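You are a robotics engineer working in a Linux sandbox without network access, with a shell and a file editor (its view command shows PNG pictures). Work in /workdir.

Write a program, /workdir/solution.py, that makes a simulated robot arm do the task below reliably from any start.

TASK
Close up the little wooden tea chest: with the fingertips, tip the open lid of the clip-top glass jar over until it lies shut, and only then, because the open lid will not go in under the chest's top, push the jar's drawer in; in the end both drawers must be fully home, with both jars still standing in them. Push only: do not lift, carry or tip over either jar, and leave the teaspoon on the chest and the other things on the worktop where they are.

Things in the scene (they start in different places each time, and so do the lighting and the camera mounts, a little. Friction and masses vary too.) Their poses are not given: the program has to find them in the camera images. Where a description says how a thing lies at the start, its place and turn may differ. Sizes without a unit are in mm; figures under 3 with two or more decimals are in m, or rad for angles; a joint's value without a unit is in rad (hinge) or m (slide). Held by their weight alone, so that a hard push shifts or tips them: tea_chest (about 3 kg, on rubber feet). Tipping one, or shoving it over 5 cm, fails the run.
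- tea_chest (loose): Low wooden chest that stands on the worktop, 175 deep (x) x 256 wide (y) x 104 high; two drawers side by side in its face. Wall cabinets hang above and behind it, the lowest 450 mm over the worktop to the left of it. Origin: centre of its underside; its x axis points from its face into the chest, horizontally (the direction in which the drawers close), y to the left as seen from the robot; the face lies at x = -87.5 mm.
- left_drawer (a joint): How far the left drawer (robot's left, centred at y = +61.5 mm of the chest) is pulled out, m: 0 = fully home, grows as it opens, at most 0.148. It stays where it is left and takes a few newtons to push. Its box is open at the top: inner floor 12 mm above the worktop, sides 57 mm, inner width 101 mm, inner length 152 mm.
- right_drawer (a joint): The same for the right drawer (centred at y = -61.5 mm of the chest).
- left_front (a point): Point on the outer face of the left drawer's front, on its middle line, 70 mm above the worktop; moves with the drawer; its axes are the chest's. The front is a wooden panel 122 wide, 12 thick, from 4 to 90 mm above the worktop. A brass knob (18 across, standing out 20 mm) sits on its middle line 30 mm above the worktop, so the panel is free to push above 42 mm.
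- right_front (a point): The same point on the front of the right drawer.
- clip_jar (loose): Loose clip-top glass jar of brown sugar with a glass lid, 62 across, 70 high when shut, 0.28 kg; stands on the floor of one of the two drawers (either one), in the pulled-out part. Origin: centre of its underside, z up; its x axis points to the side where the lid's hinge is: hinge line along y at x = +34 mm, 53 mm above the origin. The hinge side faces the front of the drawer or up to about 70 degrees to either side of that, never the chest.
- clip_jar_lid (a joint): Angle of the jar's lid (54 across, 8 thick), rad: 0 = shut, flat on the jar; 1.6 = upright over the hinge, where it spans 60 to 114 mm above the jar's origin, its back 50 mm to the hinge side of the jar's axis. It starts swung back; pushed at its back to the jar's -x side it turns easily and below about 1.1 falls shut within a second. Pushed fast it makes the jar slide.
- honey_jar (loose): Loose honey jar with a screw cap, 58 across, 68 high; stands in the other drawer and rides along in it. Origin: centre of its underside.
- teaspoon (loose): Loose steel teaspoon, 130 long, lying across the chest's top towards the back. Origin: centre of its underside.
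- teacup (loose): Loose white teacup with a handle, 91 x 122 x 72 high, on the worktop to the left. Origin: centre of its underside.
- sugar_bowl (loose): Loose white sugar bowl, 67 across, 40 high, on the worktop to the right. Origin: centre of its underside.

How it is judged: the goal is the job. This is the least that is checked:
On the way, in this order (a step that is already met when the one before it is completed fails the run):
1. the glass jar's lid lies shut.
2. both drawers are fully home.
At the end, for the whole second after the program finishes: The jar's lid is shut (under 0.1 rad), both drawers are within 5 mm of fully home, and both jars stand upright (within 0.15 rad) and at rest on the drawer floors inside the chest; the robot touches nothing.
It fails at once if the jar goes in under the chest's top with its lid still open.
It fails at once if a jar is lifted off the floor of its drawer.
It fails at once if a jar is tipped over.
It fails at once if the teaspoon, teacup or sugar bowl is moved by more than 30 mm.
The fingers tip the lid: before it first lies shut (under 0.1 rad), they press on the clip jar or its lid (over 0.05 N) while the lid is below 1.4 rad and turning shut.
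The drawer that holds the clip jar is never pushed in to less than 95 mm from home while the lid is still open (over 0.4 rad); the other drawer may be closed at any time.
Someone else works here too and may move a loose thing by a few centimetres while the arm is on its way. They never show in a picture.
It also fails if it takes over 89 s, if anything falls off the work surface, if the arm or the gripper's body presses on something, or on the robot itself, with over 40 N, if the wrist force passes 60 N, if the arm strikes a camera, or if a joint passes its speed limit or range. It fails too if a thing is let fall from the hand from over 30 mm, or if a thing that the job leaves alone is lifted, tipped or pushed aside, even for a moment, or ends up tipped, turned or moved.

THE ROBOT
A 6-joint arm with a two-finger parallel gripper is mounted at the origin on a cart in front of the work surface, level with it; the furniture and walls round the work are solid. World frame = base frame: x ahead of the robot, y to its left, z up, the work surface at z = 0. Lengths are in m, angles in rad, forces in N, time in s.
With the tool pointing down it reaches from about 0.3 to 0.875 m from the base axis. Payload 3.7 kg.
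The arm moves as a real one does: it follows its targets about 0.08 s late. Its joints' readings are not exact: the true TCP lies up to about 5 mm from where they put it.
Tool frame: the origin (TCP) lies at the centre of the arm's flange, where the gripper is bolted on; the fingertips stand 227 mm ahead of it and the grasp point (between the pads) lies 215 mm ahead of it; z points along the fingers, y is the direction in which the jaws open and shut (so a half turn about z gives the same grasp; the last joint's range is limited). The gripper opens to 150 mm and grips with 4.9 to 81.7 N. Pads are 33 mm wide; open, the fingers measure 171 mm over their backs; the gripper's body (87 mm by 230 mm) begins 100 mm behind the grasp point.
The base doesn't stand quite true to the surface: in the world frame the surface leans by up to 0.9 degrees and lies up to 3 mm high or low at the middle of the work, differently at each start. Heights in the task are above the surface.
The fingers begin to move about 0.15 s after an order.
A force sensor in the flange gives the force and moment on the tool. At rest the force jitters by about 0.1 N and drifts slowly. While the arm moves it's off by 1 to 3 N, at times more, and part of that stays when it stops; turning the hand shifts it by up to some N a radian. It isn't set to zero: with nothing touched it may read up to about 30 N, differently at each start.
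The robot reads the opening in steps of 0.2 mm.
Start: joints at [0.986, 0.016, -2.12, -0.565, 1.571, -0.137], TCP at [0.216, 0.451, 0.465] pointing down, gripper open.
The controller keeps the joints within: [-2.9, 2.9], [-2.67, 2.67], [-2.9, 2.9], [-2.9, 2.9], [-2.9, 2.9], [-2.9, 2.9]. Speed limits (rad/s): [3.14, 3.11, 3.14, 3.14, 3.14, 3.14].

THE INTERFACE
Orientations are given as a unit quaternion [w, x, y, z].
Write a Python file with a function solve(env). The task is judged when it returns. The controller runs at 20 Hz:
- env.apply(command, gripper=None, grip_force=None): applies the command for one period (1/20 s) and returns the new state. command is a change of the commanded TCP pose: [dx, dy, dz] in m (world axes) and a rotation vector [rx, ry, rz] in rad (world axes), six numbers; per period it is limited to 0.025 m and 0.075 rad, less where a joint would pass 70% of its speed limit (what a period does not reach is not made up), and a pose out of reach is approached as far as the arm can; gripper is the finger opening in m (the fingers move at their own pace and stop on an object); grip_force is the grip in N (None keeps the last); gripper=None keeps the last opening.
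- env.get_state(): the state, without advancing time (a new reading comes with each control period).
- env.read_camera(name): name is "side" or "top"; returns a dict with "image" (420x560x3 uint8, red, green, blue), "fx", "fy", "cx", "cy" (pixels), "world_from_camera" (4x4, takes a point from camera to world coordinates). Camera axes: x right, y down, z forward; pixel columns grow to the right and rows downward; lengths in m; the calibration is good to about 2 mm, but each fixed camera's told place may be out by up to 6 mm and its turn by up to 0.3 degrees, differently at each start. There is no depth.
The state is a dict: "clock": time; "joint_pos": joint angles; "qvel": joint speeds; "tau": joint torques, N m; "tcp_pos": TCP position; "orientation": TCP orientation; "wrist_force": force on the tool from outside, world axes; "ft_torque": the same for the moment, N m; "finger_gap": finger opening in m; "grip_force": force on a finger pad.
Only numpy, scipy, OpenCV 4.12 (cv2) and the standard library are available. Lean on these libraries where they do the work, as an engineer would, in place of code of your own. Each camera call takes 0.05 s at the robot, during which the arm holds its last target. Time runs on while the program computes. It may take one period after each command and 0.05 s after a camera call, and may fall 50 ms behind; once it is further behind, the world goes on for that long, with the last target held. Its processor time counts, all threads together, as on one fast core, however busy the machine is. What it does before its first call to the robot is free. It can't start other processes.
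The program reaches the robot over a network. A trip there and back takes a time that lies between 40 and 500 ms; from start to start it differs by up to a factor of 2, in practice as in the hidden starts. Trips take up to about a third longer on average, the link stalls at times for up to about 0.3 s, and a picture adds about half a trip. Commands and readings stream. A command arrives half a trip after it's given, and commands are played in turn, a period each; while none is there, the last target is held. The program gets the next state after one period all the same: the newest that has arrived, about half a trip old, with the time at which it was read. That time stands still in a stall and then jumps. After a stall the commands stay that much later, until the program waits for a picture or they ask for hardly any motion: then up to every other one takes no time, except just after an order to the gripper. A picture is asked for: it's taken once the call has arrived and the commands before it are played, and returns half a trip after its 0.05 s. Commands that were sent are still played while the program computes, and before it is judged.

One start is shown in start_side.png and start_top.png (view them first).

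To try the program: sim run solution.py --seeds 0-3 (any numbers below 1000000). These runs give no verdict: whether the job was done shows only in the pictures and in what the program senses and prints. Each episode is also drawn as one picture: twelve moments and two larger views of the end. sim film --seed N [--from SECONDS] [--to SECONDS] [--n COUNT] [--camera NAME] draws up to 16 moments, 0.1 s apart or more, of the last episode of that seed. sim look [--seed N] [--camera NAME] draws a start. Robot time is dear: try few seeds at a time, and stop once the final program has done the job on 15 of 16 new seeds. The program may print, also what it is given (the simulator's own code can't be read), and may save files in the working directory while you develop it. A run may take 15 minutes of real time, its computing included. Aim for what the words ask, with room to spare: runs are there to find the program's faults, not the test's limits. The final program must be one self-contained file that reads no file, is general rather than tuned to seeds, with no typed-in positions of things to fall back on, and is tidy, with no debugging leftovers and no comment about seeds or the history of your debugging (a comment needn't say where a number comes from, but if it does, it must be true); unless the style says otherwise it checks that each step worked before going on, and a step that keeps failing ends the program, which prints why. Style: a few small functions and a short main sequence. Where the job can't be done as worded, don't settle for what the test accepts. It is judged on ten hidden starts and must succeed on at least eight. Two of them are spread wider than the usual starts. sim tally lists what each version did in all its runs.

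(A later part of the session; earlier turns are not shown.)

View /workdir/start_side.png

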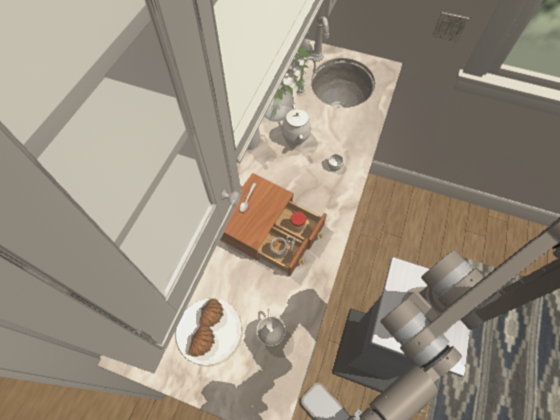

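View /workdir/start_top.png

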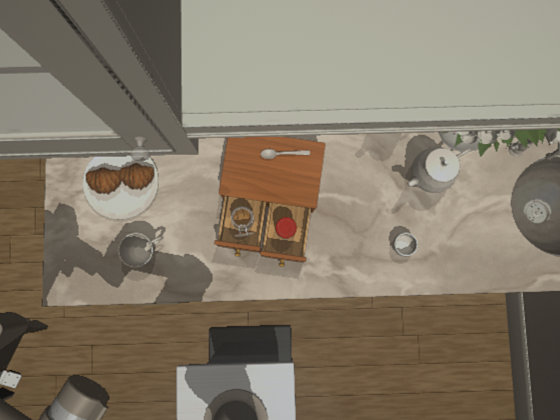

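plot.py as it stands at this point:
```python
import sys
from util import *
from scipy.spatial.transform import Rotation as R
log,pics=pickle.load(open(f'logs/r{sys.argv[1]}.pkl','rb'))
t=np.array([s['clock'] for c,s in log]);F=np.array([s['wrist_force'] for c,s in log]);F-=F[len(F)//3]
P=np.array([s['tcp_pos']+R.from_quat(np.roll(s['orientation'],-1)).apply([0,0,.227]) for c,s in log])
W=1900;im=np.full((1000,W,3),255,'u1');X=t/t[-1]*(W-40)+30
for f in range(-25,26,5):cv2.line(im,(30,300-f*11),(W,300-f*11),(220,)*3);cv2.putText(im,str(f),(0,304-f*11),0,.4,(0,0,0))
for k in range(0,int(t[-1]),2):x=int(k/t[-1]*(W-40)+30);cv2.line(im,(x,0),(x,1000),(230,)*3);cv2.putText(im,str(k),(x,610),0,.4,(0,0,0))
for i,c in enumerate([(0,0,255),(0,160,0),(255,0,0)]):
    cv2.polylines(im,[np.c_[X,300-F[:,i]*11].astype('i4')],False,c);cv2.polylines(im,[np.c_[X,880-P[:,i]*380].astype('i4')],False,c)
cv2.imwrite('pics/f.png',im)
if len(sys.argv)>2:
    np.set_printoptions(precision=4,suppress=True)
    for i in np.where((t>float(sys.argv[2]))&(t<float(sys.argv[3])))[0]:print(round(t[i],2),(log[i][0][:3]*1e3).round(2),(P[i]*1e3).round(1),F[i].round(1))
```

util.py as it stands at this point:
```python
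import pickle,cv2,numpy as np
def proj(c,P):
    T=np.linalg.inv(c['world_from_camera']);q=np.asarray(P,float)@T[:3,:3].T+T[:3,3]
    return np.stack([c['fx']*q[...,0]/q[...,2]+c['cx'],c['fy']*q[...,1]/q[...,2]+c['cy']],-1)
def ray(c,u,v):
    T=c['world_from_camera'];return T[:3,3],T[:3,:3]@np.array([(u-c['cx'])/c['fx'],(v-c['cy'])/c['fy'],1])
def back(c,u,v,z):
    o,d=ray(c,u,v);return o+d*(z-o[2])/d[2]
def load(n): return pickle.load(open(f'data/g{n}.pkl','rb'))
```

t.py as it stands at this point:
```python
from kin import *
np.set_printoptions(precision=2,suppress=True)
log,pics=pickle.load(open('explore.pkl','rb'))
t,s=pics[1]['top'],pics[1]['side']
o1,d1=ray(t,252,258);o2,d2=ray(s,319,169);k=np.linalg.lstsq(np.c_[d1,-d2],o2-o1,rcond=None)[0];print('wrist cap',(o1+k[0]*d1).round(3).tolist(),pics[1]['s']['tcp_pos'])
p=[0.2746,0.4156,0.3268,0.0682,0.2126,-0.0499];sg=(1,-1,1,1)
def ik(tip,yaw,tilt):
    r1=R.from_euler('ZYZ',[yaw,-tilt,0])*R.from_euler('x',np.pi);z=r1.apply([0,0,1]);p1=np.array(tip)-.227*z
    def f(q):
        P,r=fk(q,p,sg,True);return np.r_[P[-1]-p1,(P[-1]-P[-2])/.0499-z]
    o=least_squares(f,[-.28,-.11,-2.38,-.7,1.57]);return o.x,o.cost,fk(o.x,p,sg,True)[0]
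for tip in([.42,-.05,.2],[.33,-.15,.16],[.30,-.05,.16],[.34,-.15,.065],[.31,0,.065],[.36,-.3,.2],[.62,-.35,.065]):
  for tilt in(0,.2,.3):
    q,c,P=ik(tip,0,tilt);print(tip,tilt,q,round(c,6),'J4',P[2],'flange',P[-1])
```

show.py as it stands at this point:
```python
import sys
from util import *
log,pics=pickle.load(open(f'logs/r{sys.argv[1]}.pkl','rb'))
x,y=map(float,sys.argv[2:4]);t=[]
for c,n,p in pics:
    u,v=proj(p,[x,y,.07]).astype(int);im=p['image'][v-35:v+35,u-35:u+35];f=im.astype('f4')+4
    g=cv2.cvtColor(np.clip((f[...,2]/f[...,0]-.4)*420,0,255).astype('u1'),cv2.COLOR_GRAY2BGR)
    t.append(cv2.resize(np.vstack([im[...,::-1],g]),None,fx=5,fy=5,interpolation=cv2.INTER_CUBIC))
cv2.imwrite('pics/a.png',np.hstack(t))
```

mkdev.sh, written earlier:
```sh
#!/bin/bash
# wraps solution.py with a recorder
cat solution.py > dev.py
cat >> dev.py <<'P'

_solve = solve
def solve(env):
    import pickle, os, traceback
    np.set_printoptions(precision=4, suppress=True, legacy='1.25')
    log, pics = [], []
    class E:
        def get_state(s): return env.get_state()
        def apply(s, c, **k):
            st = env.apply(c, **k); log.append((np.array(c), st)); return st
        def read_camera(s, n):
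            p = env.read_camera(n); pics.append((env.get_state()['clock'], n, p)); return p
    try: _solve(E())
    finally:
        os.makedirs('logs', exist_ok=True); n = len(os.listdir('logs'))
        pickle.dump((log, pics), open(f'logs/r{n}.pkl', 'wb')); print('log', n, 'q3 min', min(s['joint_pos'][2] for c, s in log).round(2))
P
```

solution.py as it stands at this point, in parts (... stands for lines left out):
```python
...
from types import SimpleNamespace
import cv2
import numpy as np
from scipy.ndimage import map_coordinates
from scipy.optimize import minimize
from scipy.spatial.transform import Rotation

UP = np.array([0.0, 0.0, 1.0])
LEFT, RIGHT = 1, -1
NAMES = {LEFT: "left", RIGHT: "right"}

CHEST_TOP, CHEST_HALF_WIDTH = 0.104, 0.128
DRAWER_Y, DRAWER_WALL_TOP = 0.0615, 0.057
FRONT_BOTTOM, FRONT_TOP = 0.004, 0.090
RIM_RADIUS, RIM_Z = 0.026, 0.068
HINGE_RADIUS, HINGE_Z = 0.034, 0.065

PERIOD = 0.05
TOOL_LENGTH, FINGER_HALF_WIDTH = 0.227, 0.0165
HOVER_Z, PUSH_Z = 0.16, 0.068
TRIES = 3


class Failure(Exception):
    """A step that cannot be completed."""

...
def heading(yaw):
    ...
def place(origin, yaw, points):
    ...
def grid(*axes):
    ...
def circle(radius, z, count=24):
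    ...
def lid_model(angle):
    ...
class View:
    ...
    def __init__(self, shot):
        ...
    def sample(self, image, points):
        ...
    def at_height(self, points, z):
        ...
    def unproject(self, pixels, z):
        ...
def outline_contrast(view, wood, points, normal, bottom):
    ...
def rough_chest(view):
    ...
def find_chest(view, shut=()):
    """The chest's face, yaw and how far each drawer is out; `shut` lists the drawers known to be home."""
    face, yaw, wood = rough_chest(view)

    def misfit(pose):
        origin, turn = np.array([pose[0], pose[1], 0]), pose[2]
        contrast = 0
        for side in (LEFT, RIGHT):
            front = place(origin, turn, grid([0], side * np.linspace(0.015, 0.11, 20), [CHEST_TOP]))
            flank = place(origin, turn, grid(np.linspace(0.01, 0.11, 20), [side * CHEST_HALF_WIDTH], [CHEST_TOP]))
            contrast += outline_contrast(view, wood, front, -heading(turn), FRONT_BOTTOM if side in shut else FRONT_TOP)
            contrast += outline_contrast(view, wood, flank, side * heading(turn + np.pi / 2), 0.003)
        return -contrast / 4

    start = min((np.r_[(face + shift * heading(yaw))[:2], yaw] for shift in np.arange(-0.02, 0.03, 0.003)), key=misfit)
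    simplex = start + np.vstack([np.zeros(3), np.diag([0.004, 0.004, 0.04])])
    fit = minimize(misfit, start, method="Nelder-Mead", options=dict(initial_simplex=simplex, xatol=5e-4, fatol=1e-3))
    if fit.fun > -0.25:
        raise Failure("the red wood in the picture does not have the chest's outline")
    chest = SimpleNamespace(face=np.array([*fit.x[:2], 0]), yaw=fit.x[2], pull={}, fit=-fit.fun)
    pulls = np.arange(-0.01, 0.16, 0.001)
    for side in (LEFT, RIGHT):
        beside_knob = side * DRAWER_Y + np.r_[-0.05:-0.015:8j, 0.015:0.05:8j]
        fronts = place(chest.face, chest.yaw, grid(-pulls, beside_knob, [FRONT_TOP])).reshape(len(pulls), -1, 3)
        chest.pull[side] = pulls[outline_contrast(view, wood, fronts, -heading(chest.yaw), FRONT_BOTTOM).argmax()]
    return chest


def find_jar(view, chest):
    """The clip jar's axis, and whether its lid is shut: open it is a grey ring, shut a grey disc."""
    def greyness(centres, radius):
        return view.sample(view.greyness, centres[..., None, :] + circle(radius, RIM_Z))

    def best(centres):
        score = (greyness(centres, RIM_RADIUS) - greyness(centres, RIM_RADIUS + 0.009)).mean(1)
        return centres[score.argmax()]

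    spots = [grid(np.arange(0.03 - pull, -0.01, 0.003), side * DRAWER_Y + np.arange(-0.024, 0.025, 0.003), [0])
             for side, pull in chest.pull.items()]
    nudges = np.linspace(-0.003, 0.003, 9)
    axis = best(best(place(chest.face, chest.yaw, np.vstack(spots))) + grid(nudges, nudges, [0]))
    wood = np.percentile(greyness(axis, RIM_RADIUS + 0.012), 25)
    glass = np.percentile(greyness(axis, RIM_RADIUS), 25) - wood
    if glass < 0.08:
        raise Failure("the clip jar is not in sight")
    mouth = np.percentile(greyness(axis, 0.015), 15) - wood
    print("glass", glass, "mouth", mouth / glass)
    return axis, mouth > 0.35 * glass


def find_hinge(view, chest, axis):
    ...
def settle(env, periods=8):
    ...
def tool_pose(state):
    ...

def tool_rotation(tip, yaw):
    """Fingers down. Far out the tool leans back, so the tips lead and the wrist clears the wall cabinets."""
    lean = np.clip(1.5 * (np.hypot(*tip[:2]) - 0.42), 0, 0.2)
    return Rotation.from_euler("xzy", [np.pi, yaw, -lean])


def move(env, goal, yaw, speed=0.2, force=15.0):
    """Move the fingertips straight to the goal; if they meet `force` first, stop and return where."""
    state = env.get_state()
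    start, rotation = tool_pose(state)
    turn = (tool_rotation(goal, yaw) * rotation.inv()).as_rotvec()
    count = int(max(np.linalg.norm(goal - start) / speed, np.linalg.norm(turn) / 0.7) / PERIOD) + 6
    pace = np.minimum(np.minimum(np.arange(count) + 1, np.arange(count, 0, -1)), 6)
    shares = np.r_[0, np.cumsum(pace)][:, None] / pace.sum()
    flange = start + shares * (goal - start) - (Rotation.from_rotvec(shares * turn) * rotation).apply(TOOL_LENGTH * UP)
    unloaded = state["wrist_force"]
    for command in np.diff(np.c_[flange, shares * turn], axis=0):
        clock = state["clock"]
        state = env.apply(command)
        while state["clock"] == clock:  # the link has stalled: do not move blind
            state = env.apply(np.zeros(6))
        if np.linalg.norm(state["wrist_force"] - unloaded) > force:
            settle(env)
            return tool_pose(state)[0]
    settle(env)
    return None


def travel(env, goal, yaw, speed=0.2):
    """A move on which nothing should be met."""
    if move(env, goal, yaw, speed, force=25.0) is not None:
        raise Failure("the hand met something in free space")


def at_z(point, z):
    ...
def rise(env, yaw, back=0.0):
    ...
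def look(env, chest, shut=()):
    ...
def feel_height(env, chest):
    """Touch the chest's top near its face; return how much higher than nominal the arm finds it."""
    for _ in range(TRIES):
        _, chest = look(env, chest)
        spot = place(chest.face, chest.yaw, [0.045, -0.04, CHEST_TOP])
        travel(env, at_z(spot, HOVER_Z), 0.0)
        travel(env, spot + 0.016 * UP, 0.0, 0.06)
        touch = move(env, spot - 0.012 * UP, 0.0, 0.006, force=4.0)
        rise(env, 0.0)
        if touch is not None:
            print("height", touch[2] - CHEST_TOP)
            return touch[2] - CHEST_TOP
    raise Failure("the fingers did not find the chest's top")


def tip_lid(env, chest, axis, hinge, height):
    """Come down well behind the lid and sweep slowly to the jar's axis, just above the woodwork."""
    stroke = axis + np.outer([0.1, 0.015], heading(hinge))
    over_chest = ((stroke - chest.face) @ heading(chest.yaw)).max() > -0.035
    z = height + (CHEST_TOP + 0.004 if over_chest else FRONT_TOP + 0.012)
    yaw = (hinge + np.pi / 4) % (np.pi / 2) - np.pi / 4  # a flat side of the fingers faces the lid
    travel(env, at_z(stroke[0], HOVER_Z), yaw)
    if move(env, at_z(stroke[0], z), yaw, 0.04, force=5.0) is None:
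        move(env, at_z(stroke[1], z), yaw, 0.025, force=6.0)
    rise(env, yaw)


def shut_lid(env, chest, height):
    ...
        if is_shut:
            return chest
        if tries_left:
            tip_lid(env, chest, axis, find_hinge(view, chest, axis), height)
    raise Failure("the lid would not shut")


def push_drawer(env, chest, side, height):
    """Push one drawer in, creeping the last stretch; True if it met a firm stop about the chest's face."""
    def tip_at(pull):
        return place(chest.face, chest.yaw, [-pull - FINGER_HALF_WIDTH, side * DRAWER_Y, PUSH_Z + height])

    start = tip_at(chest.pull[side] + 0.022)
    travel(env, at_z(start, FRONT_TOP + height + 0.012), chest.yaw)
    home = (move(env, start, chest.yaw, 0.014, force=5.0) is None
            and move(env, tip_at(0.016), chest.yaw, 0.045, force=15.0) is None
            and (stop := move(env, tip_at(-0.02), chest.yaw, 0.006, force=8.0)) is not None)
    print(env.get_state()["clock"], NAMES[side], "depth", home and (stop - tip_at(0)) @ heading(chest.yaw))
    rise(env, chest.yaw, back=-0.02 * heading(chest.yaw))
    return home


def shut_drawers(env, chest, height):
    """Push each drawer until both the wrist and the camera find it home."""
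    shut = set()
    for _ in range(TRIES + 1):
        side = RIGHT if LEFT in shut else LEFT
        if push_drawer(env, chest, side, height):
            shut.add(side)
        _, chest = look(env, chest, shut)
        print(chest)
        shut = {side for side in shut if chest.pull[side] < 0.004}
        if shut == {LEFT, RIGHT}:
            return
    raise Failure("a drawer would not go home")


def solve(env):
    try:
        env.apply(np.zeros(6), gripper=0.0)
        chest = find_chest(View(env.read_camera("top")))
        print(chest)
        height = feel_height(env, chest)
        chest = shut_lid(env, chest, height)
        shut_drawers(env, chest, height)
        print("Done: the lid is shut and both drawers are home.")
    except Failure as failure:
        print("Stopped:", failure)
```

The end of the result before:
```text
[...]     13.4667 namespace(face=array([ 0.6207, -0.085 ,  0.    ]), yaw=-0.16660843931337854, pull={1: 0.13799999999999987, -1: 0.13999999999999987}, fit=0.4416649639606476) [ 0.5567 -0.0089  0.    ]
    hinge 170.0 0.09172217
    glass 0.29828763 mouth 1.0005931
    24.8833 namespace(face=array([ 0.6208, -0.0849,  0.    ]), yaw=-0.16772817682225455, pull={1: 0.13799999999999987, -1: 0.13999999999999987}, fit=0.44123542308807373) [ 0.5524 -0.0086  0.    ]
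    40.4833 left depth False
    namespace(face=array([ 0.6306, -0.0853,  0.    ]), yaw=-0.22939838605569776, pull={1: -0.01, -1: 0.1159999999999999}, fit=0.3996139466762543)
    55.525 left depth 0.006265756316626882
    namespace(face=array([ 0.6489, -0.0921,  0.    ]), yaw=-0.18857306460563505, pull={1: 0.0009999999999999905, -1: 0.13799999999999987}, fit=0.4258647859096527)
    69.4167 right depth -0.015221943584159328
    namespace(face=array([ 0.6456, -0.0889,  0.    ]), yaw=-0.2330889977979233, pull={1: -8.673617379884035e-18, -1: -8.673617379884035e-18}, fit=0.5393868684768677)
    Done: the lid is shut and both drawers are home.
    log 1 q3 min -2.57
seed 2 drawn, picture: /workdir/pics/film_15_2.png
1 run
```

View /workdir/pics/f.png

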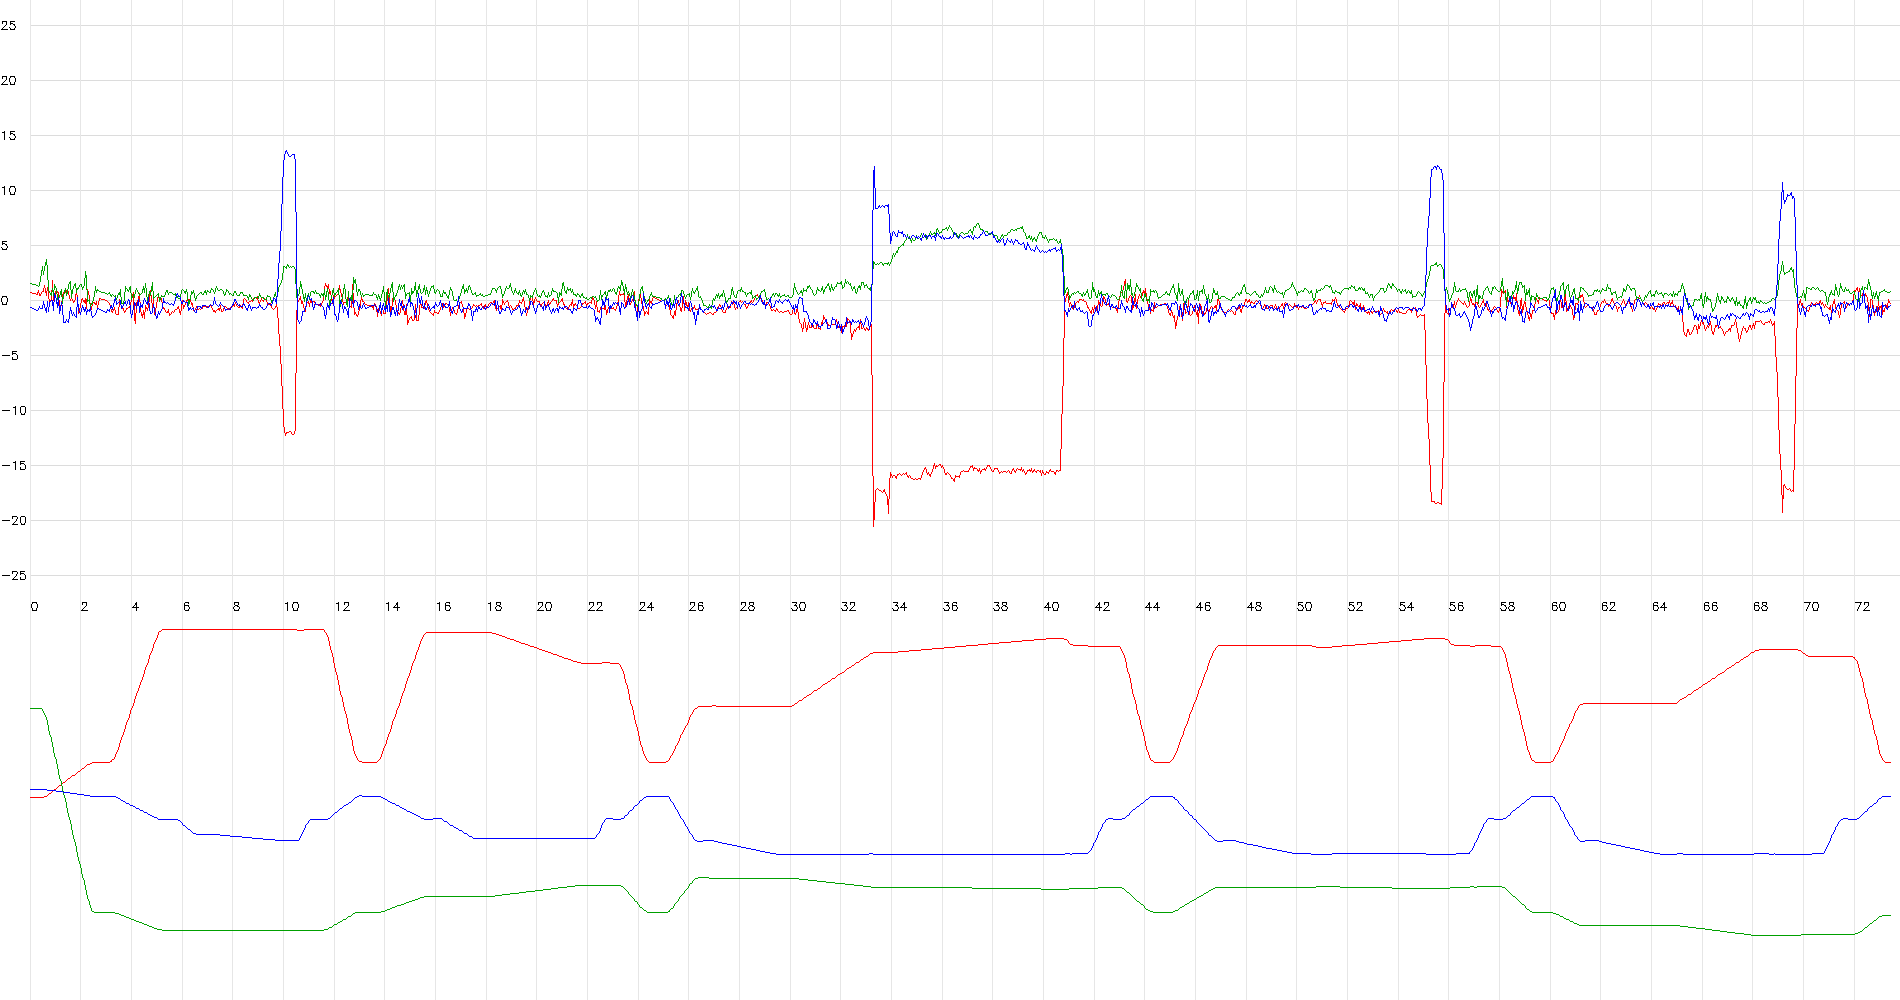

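```bash
cd /workdir; python3 plot.py 1 32.7 33.5; cat > t.py <<'E'
from util import *
log,pics=pickle.load(open('logs/r1.pkl','rb'))
cv2.imwrite('pics/a.png',np.hstack([cv2.resize(p['image'][120:270,195:335,::-1],None,fx=4.5,fy=4.5,interpolation=cv2.INTER_CUBIC) for c,n,p in (pics[3],pics[5],pics[6])]))
E
python3 t.py
```

View /workdir/pics/a.png

View /workdir/pics/film_15_2.png

```text
32.73 [ 1.71 -0.37 -0.09] [575.7 -15.   68.4] [-2.6  1.3 -2.1]
32.78 [ 1.71 -0.37 -0.09] [578.  -15.3  68.4] [-1.8  1.  -2. ]
32.83 [ 1.71 -0.37 -0.09] [580.2 -15.7  68.4] [-2.6  1.6 -1.9]
32.88 [ 1.71 -0.37 -0.1 ] [582.4 -16.1  68.4] [-2.5  1.6 -2.4]
32.93 [ 1.71 -0.37 -0.1 ] [584.6 -16.4  68.4] [-2.6  1.1 -2.3]
32.98 [ 1.43 -0.31 -0.08] [586.8 -16.8  68.4] [-2.8  1.3 -1.9]
33.03 [ 1.14 -0.25 -0.07] [589.  -17.2  68.4] [-2.5  1.4 -1.5]
33.08 [ 0.86 -0.19 -0.05] [591.3 -17.6  68.4] [-2.8  1.  -2. ]
33.13 [ 0.57 -0.12 -0.03] [593.4 -17.9  68.4] [-2.6  1.  -2.7]
33.18 [ 0.29 -0.06 -0.02] [595.3 -18.3  68.4] [-2.4  1.1 -2. ]
33.23 [0. 0. 0.] [596.9 -18.5  68.4] [-2.2  0.6 -1.9]
33.28 [0. 0. 0.] [597.4 -18.6  68.1] [-20.6   3.5  11.5]
33.33 [0. 0. 0.] [597.5 -18.5  68. ] [-19.4   3.5  12.1]
33.38 [0. 0. 0.] [597.7 -18.5  68.1] [-17.4   3.2   8.3]
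33.43 [0. 0. 0.] [597.9 -18.5  68.1] [-17.1   3.3   8.3]
33.48 [0. 0. 0.] [597.9 -18.5  68.1] [-17.3   3.2   8.4]
```

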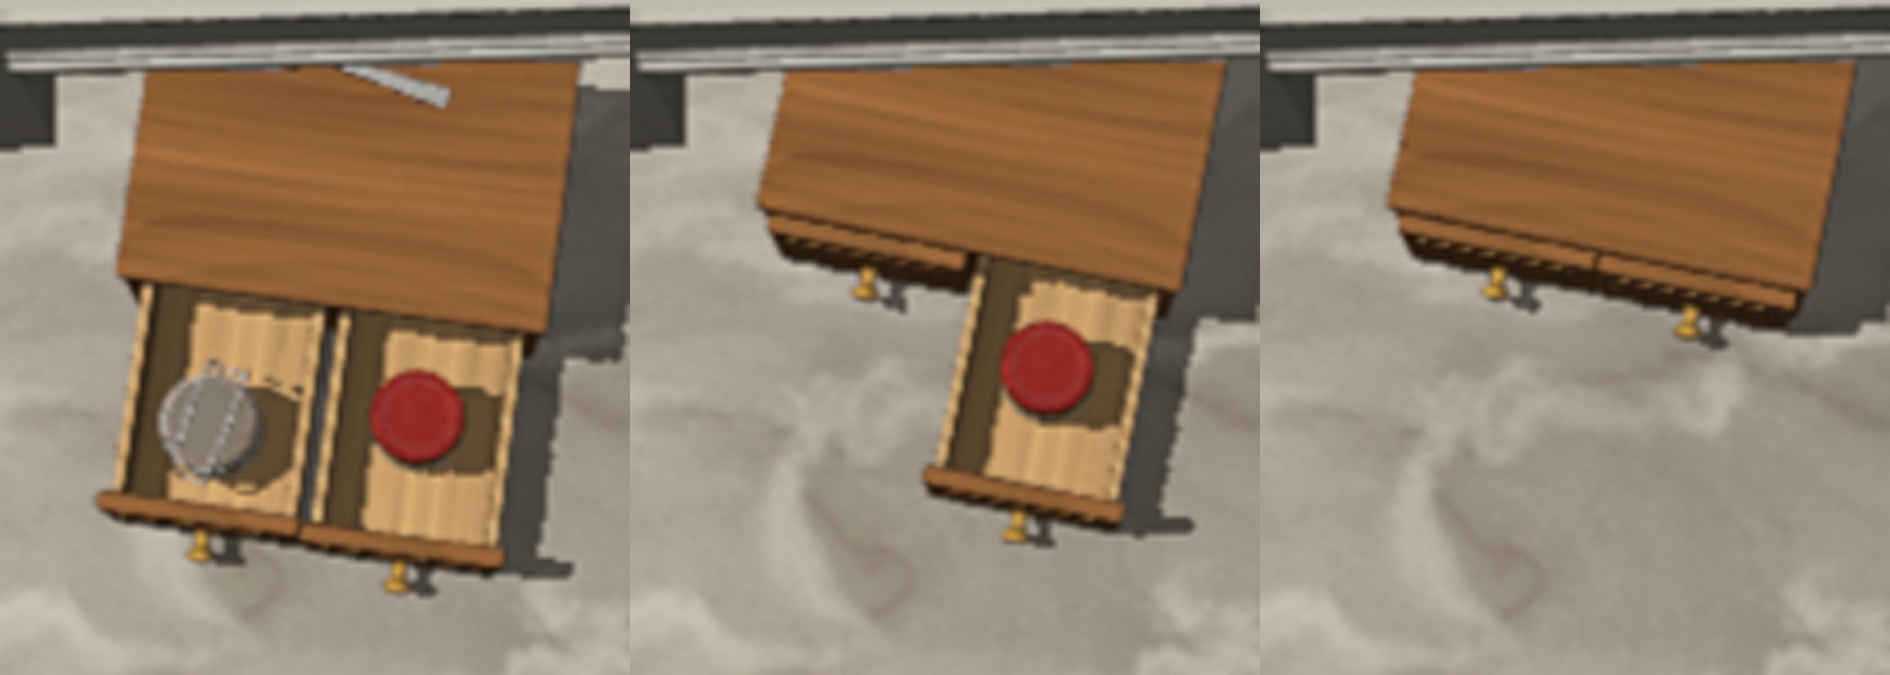

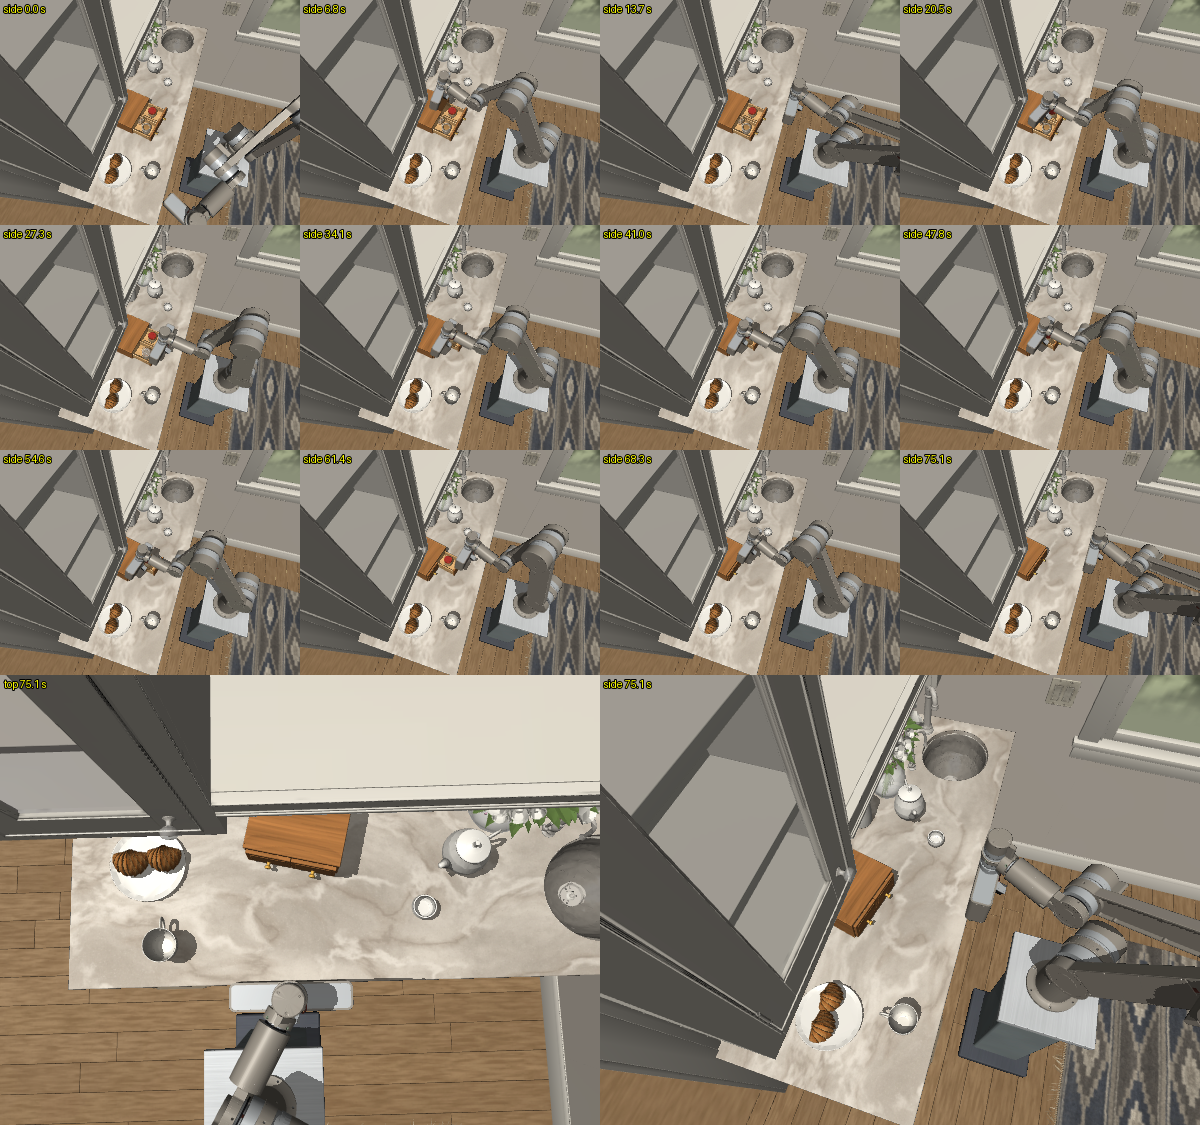

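```bash
cd /workdir; cat > edit.py <<'E'
s=open('solution.py').read()
def rep(a,b):
    global s
    assert s.count(a)==1,a
    s=s.replace(a,b)
rep('FRONT_BOTTOM, FRONT_TOP = 0.004, 0.090','FRONT_BOTTOM, FRONT_TOP = 0.004, 0.090\nFRONT_PROUD = 0.012  # a drawer that is home has its front lying on the chest\'s face')
rep('HOVER_Z, PUSH_Z = 0.16, 0.068','HOVER_Z, PUSH_Z = 0.15, 0.068')
rep('''            front = place(origin, turn, grid([0], side * np.linspace(0.015, 0.11, 20), [CHEST_TOP]))
''','''            x, top, bottom = (-FRONT_PROUD, FRONT_TOP, FRONT_BOTTOM) if side in shut else (0, CHEST_TOP, FRONT_TOP)
            front = place(origin, turn, grid([x], side * np.linspace(0.015, 0.11, 20), [top]))
''')
rep('FRONT_BOTTOM if side in shut else FRONT_TOP)','bottom)')
rep('np.arange(-0.02, 0.03, 0.003)','np.arange(-0.02, 0.045, 0.003)')
rep('''    pulls = np.arange(-0.01, 0.16, 0.001)''','''    pulls = np.arange(-10, 155) / 1000''')
rep('''        fronts = place(chest.face, chest.yaw, grid(-pulls, beside_knob, [FRONT_TOP])).reshape(len(pulls), -1, 3)
''','''        fronts = place(chest.face, chest.yaw, grid(-FRONT_PROUD - pulls, beside_knob, [FRONT_TOP]))
        fronts = fronts.reshape(len(pulls), -1, 3)
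''')
rep('np.arange(0.03 - pull, -0.01, 0.003)','np.arange(min(0.02 - pull, -0.02), -0.01, 0.003)')
rep('''    lean = np.clip(1.5 * (np.hypot(*tip[:2]) - 0.42), 0, 0.2)
''','''    lean = max(np.clip(1.5 * (np.hypot(*tip[:2]) - 0.42), 0, 0.2), (tip[0] - 0.57) / 0.31)
''')
rep('''def move(env, goal, yaw, speed=0.2, force=15.0):
    """Move the fingertips straight to the goal; if they meet `force` first, stop and return where."""''','''def move(env, goal, yaw, speed, force, unloaded=None):
    """Move the fingertips straight to the goal; if `force` resists them first, stop and return where.

    `unloaded` is the wrist's reading with nothing touched, by default the one at the start of the move.
    """''')
rep('''    unloaded = state["wrist_force"]
''','''    unloaded = state["wrist_force"] if unloaded is None else unloaded
    direction = (goal - start) / max(np.linalg.norm(goal - start), 1e-6)
''')
rep('np.linalg.norm(state["wrist_force"] - unloaded) > force','(unloaded - state["wrist_force"]) @ direction > force')
rep('force=25.0','force=15.0')
rep('[0.045, -0.04, CHEST_TOP]','[0.022, -0.04, CHEST_TOP]')
rep('spot + 0.016 * UP','spot + 0.018 * UP')
rep('0.006, force=4.0','0.006, force=3.5')
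rep('CHEST_TOP + 0.004 if','CHEST_TOP + 0.005 if')
a=s.index('def push_drawer');b=s.index('def solve')
s=s[:a]+'''def push_drawer(env, chest, side, height):
    """Push one drawer in, creeping the last stretch; True if it met its stop."""
    def tip_at(pull):
        x = -FRONT_PROUD - pull - FINGER_HALF_WIDTH
        return place(chest.face, chest.yaw, [x, side * DRAWER_Y, PUSH_Z + height])

    start, stop = tip_at(chest.pull[side] + 0.022), None
    travel(env, at_z(start, FRONT_TOP + height + 0.014), chest.yaw)
    if move(env, start, chest.yaw, 0.014, force=5.0) is None:
        unloaded = env.get_state()["wrist_force"]
        stop = move(env, tip_at(0.017), chest.yaw, 0.045, force=10.0)
        if stop is None:
            stop = move(env, tip_at(-0.015), chest.yaw, 0.006, force=8.0, unloaded=unloaded)
    print(env.get_state()["clock"], NAMES[side], "depth", stop is not None and (stop - tip_at(0)) @ heading(chest.yaw))
    rise(env, chest.yaw, back=-0.02 * heading(chest.yaw))
    return stop is not None


def shut_drawer(env, chest, side, height, already_shut=()):
    """Push a drawer until both the wrist and the camera find it home; return the chest as last seen."""
    shut = (side, *already_shut)
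    for _ in range(TRIES):
        stopped = push_drawer(env, chest, side, height)
        _, chest = look(env, chest, shut)
        print(chest)
        if stopped and all(chest.pull[drawer] < 0.004 for drawer in shut):
            return chest
    raise Failure(f"the {NAMES[side]} drawer would not go home")


'''+s[b:]
rep('''        shut_drawers(env, chest, height)
''','''        chest = shut_drawer(env, chest, LEFT, height)
        shut_drawer(env, chest, RIGHT, height, already_shut=[LEFT])
''')
open('solution.py','w').write(s)
E
python3 edit.py; cat > t.py <<'E'
from solution import *
import pickle
from util import load
np.set_printoptions(precision=4,suppress=True,legacy='1.25')
P=pickle.load(open('logs/r1.pkl','rb'))[1]
for (_,_,p),sh in zip(P[3:],[(),(1,),(1,),(1,-1)]): print(find_chest(View(p),sh))
for n in range(12):
    v=View(load(n)['top']);b=cv2.blur(np.where(v.redness<.8,v.redness,0),(45,45));print(n,b.max().round(2),b[:250,:180].max().round(2),b[310:].max().round(2))
E
python3 t.py; ./mkdev.sh; sim run dev.py --seeds 9-11; python3 plot.py 2
```

View /workdir/pics/f.png

```text
namespace(face=array([ 0.6208, -0.0849,  0.    ]), yaw=-0.16772817682225455, pull={1: 0.126, -1: 0.128}, fit=0.44123542308807373)
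namespace(face=array([ 0.656 , -0.0903,  0.    ]), yaw=-0.2530953725634729, pull={1: 0.0, -1: 0.129}, fit=0.4631362557411194)
namespace(face=array([ 0.656 , -0.0903,  0.    ]), yaw=-0.25282023829686395, pull={1: 0.0, -1: 0.129}, fit=0.4648354649543762)
namespace(face=array([ 0.6573, -0.0916,  0.    ]), yaw=-0.23604330853295558, pull={1: 0.0, -1: 0.0}, fit=0.5254223346710205)
0 0.4 0.21 0.21
1 0.45 0.23 0.23
2 0.39 0.21 0.22
3 0.38 0.21 0.22
4 0.4 0.2 0.2
5 0.42 0.2 0.2
6 0.35 0.22 0.22
7 0.41 0.22 0.22
8 0.44 0.19 0.19
9 0.4 0.21 0.21
10 0.42 0.23 0.22
11 0.39 0.22 0.22
seed 9: ran (44.63 s, 0.11 s of it while the program computed)
  peaks (forces smoothed over 0.04 s; joint_speed as a share of its limit): {'wrist_N': 14.44, 'joint_speed': 0.36}
  printed:
    namespace(face=array([ 0.539 , -0.3014,  0.    ]), yaw=0.10561120255414608, pull={1: 0.131, -1: 0.134}, fit=0.45899561047554016)
    height 0.0014969205459869767
    glass 0.2668283 mouth -0.2078763
    12.9167 namespace(face=array([ 0.5391, -0.3014,  0.    ]), yaw=0.10556946514092497, pull={1: 0.131, -1: 0.134}, fit=0.45978981256484985) [ 0.4963 -0.3676  0.    ]
    hinge -6.0 0.118449084
    glass 0.35609177 mouth 0.20027305
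    22.7417 namespace(face=array([ 0.5395, -0.3017,  0.    ]), yaw=0.10991672395474258, pull={1: 0.131, -1: 0.135}, fit=0.48382195830345154) [ 0.5288 -0.3656  0.    ]
    hinge 82.0 0.01703621
    glass 0.35787517 mouth 0.14869127
    33.1667 namespace(face=array([ 0.5395, -0.3017,  0.    ]), yaw=0.11006053580665905, pull={1: 0.131, -1: 0.135}, fit=0.48774710297584534) [ 0.5266 -0.3656  0.    ]
    hinge -86.0 0.019290738
    glass 0.36109093 mouth 0.18731844
    43.225 namespace(face=array([ 0.5397, -0.3018,  0.    ]), yaw=0.11264738827856452, pull={1: 0.131, -1: 0.135}, fit=0.47398480772972107) [ 0.5291 -0.3777  0.    ]
    Stopped: the lid would not shut
    log 2 q3 min -2.55
seed 10: ran (66.77 s, 0.12 s of it while the program computed)
  peaks (forces smoothed over 0.04 s; joint_speed as a share of its limit): {'wrist_N': 23.23, 'joint_speed': 0.35}
  printed:
    namespace(face=array([ 0.5505, -0.2714,  0.    ]), yaw=-0.14657880529983308, pull={1: 0.125, -1: 0.117}, fit=0.4482707977294922)
    height 0.0013773513710974433
    glass 0.26102918 mouth -0.20583121
    12.9833 namespace(face=array([ 0.5505, -0.2715,  0.    ]), yaw=-0.14552985388772147, pull={1: 0.125, -1: 0.117}, fit=0.44881319999694824) [ 0.4953 -0.3249  0.    ]
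    hinge 68.0 0.070317574
    glass 0.27028978 mouth -0.20249255
    23.325 namespace(face=array([ 0.5506, -0.2715,  0.    ]), yaw=-0.14592810895513766, pull={1: 0.125, -1: 0.117}, fit=0.44884973764419556) [ 0.5059 -0.305   0.    ]
    hinge 72.0 0.007989245
    glass 0.2893083 mouth 0.95151
    33.6667 namespace(face=array([ 0.5506, -0.2714,  0.    ]), yaw=-0.14701398477744237, pull={1: 0.125, -1: 0.117}, fit=0.4486837685108185) [ 0.5058 -0.3049  0.    ]
    45.6667 left depth 0.00046315263376037533
    namespace(face=array([ 0.5514, -0.2713,  0.    ]), yaw=-0.1510740867444635, pull={1: 0.0, -1: 0.118}, fit=0.4745928645133972)
    61.5167 right depth 0.0014180435388910617
    namespace(face=array([ 0.552 , -0.2717,  0.    ]), yaw=-0.1451000555487672, pull={1: 0.0, -1: 0.0}, fit=0.5061632394790649)
    Done: the lid is shut and both drawers are home.
    log 3 q3 min -2.59
seed 11: ran (66.54 s, 0.07 s of it while the program computed)
  peaks (forces smoothed over 0.04 s; joint_speed as a share of its limit): {'wrist_N': 18.04, 'joint_speed': 0.35}
  printed:
    namespace(face=array([ 0.5294, -0.2341,  0.    ]), yaw=-0.18758800377125395, pull={1: 0.117, -1: 0.133}, fit=0.4550154209136963)
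    height -0.0008931285074810086
    glass 0.2837785 mouth -0.22023737
    12.9417 namespace(face=array([ 0.5294, -0.2341,  0.    ]), yaw=-0.18756381791641444, pull={1: 0.117, -1: 0.133}, fit=0.4552319645881653) [ 0.4878 -0.1662  0.    ]
    hinge 15.0 0.120270774
    glass 0.2983244 mouth -0.14139031
    22.6583 namespace(face=array([ 0.5295, -0.2342,  0.    ]), yaw=-0.18889481135973046, pull={1: 0.118, -1: 0.133}, fit=0.47920292615890503) [ 0.5176 -0.165   0.    ]
    hinge 23.0 0.06975769
    glass 0.30397093 mouth 0.7877507
    32.5667 namespace(face=array([ 0.5295, -0.2341,  0.    ]), yaw=-0.18861008470602814, pull={1: 0.118, -1: 0.133}, fit=0.48566335439682007) [ 0.5174 -0.1637  0.    ]
    44.0167 left depth -0.0020666840045969683
    namespace(face=array([ 0.5253, -0.235 ,  0.    ]), yaw=-0.1584682611374607, pull={1: 0.001, -1: 0.131}, fit=0.48827898502349854)
    61.375 right depth 0.010151910441734335
    namespace(face=array([ 0.5267, -0.2364,  0.    ]), yaw=-0.13944694901848192, pull={1: 0.002, -1: -0.002}, fit=0.5174716711044312)
    Done: the lid is shut and both drawers are home.
    log 4 q3 min -2.66
seed 9 drawn, picture: /workdir/pics/film_18_9.png
seed 10 drawn, picture: /workdir/pics/film_18_10.png
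seed 11 drawn, picture: /workdir/pics/film_18_11.png
3 run
```

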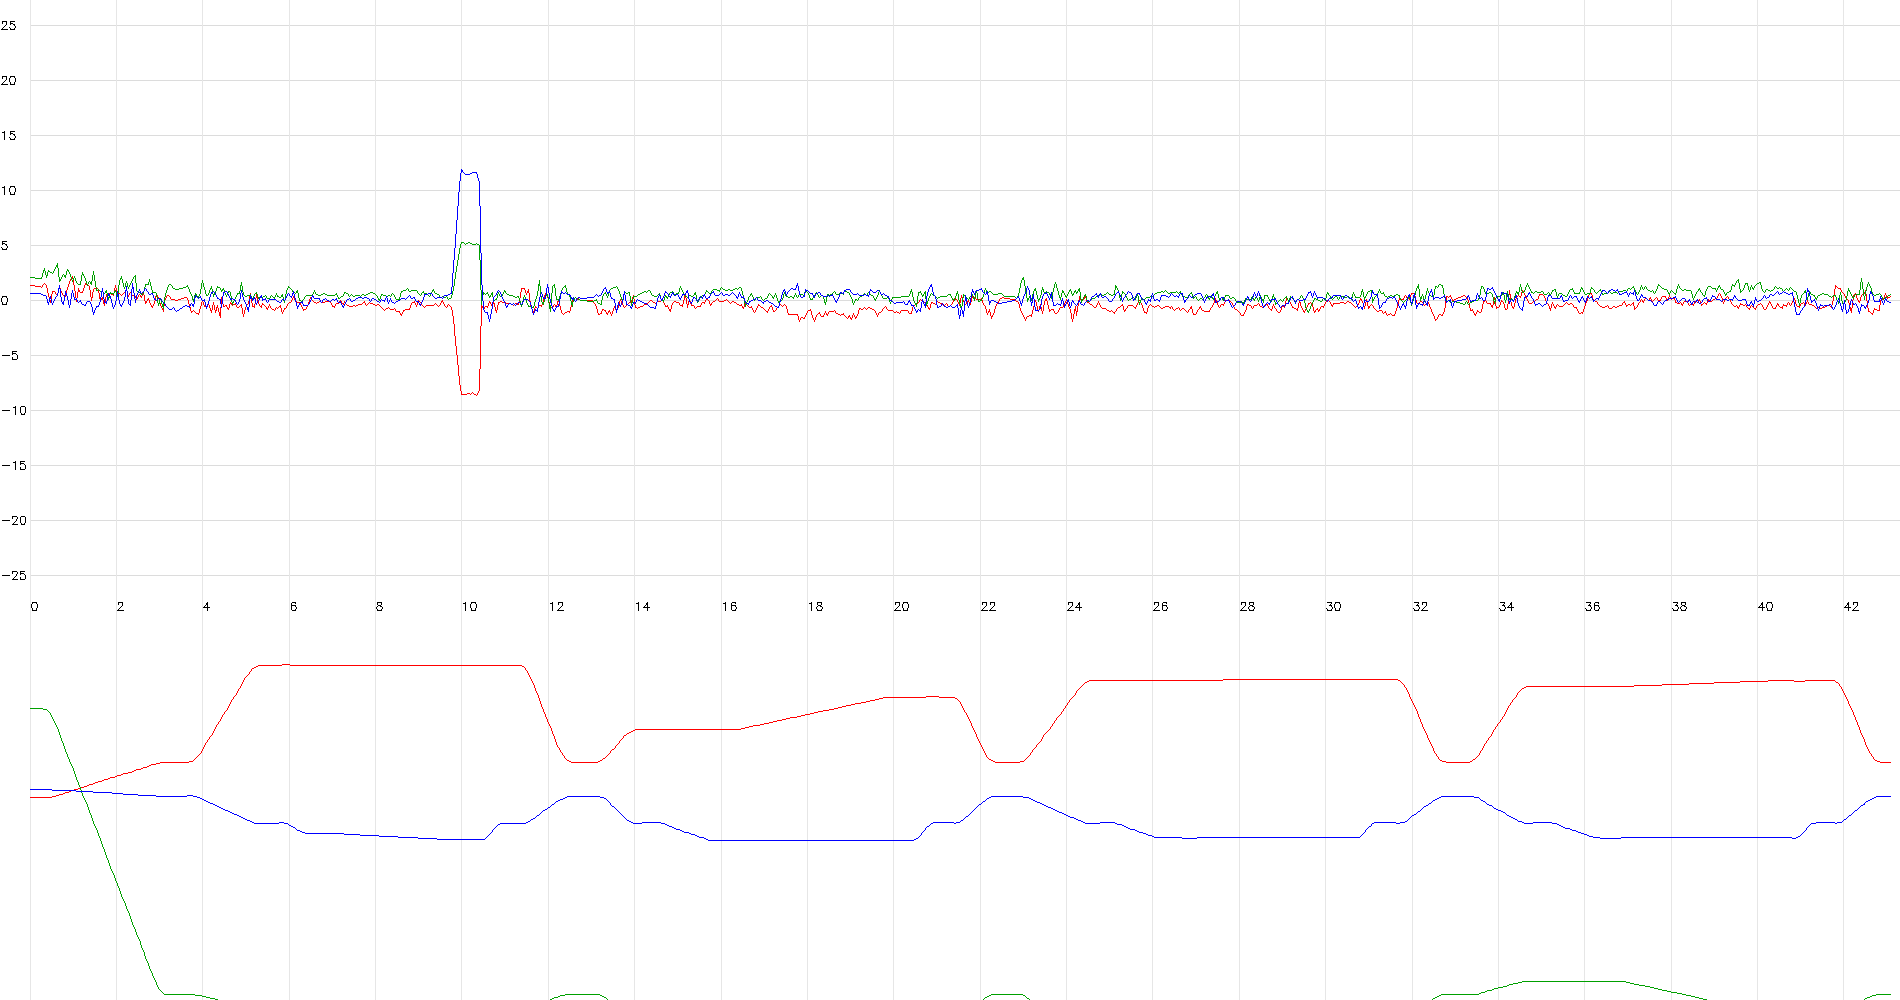

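```bash
cd /workdir; python3 show.py 2 .51 -.366; cp pics/a.png pics/a1.png; python3 show.py 3 .5 -.315; cp pics/a.png pics/a2.png;python3 show.py 4 .505 -.166; python3 -c "
import cv2,numpy as np
cv2.imwrite('pics/a.png',np.vstack([cv2.imread(f'pics/{n}.png')[:h,700:2100] for n,h in(('a1',700),('a2',350),('a',350))]))"; sim film --seed 9 --from 16.5 --to 21 --n 12 --camera side
```

View /workdir/pics/a.png

```text
picture: /workdir/pics/part_1_9.png
```

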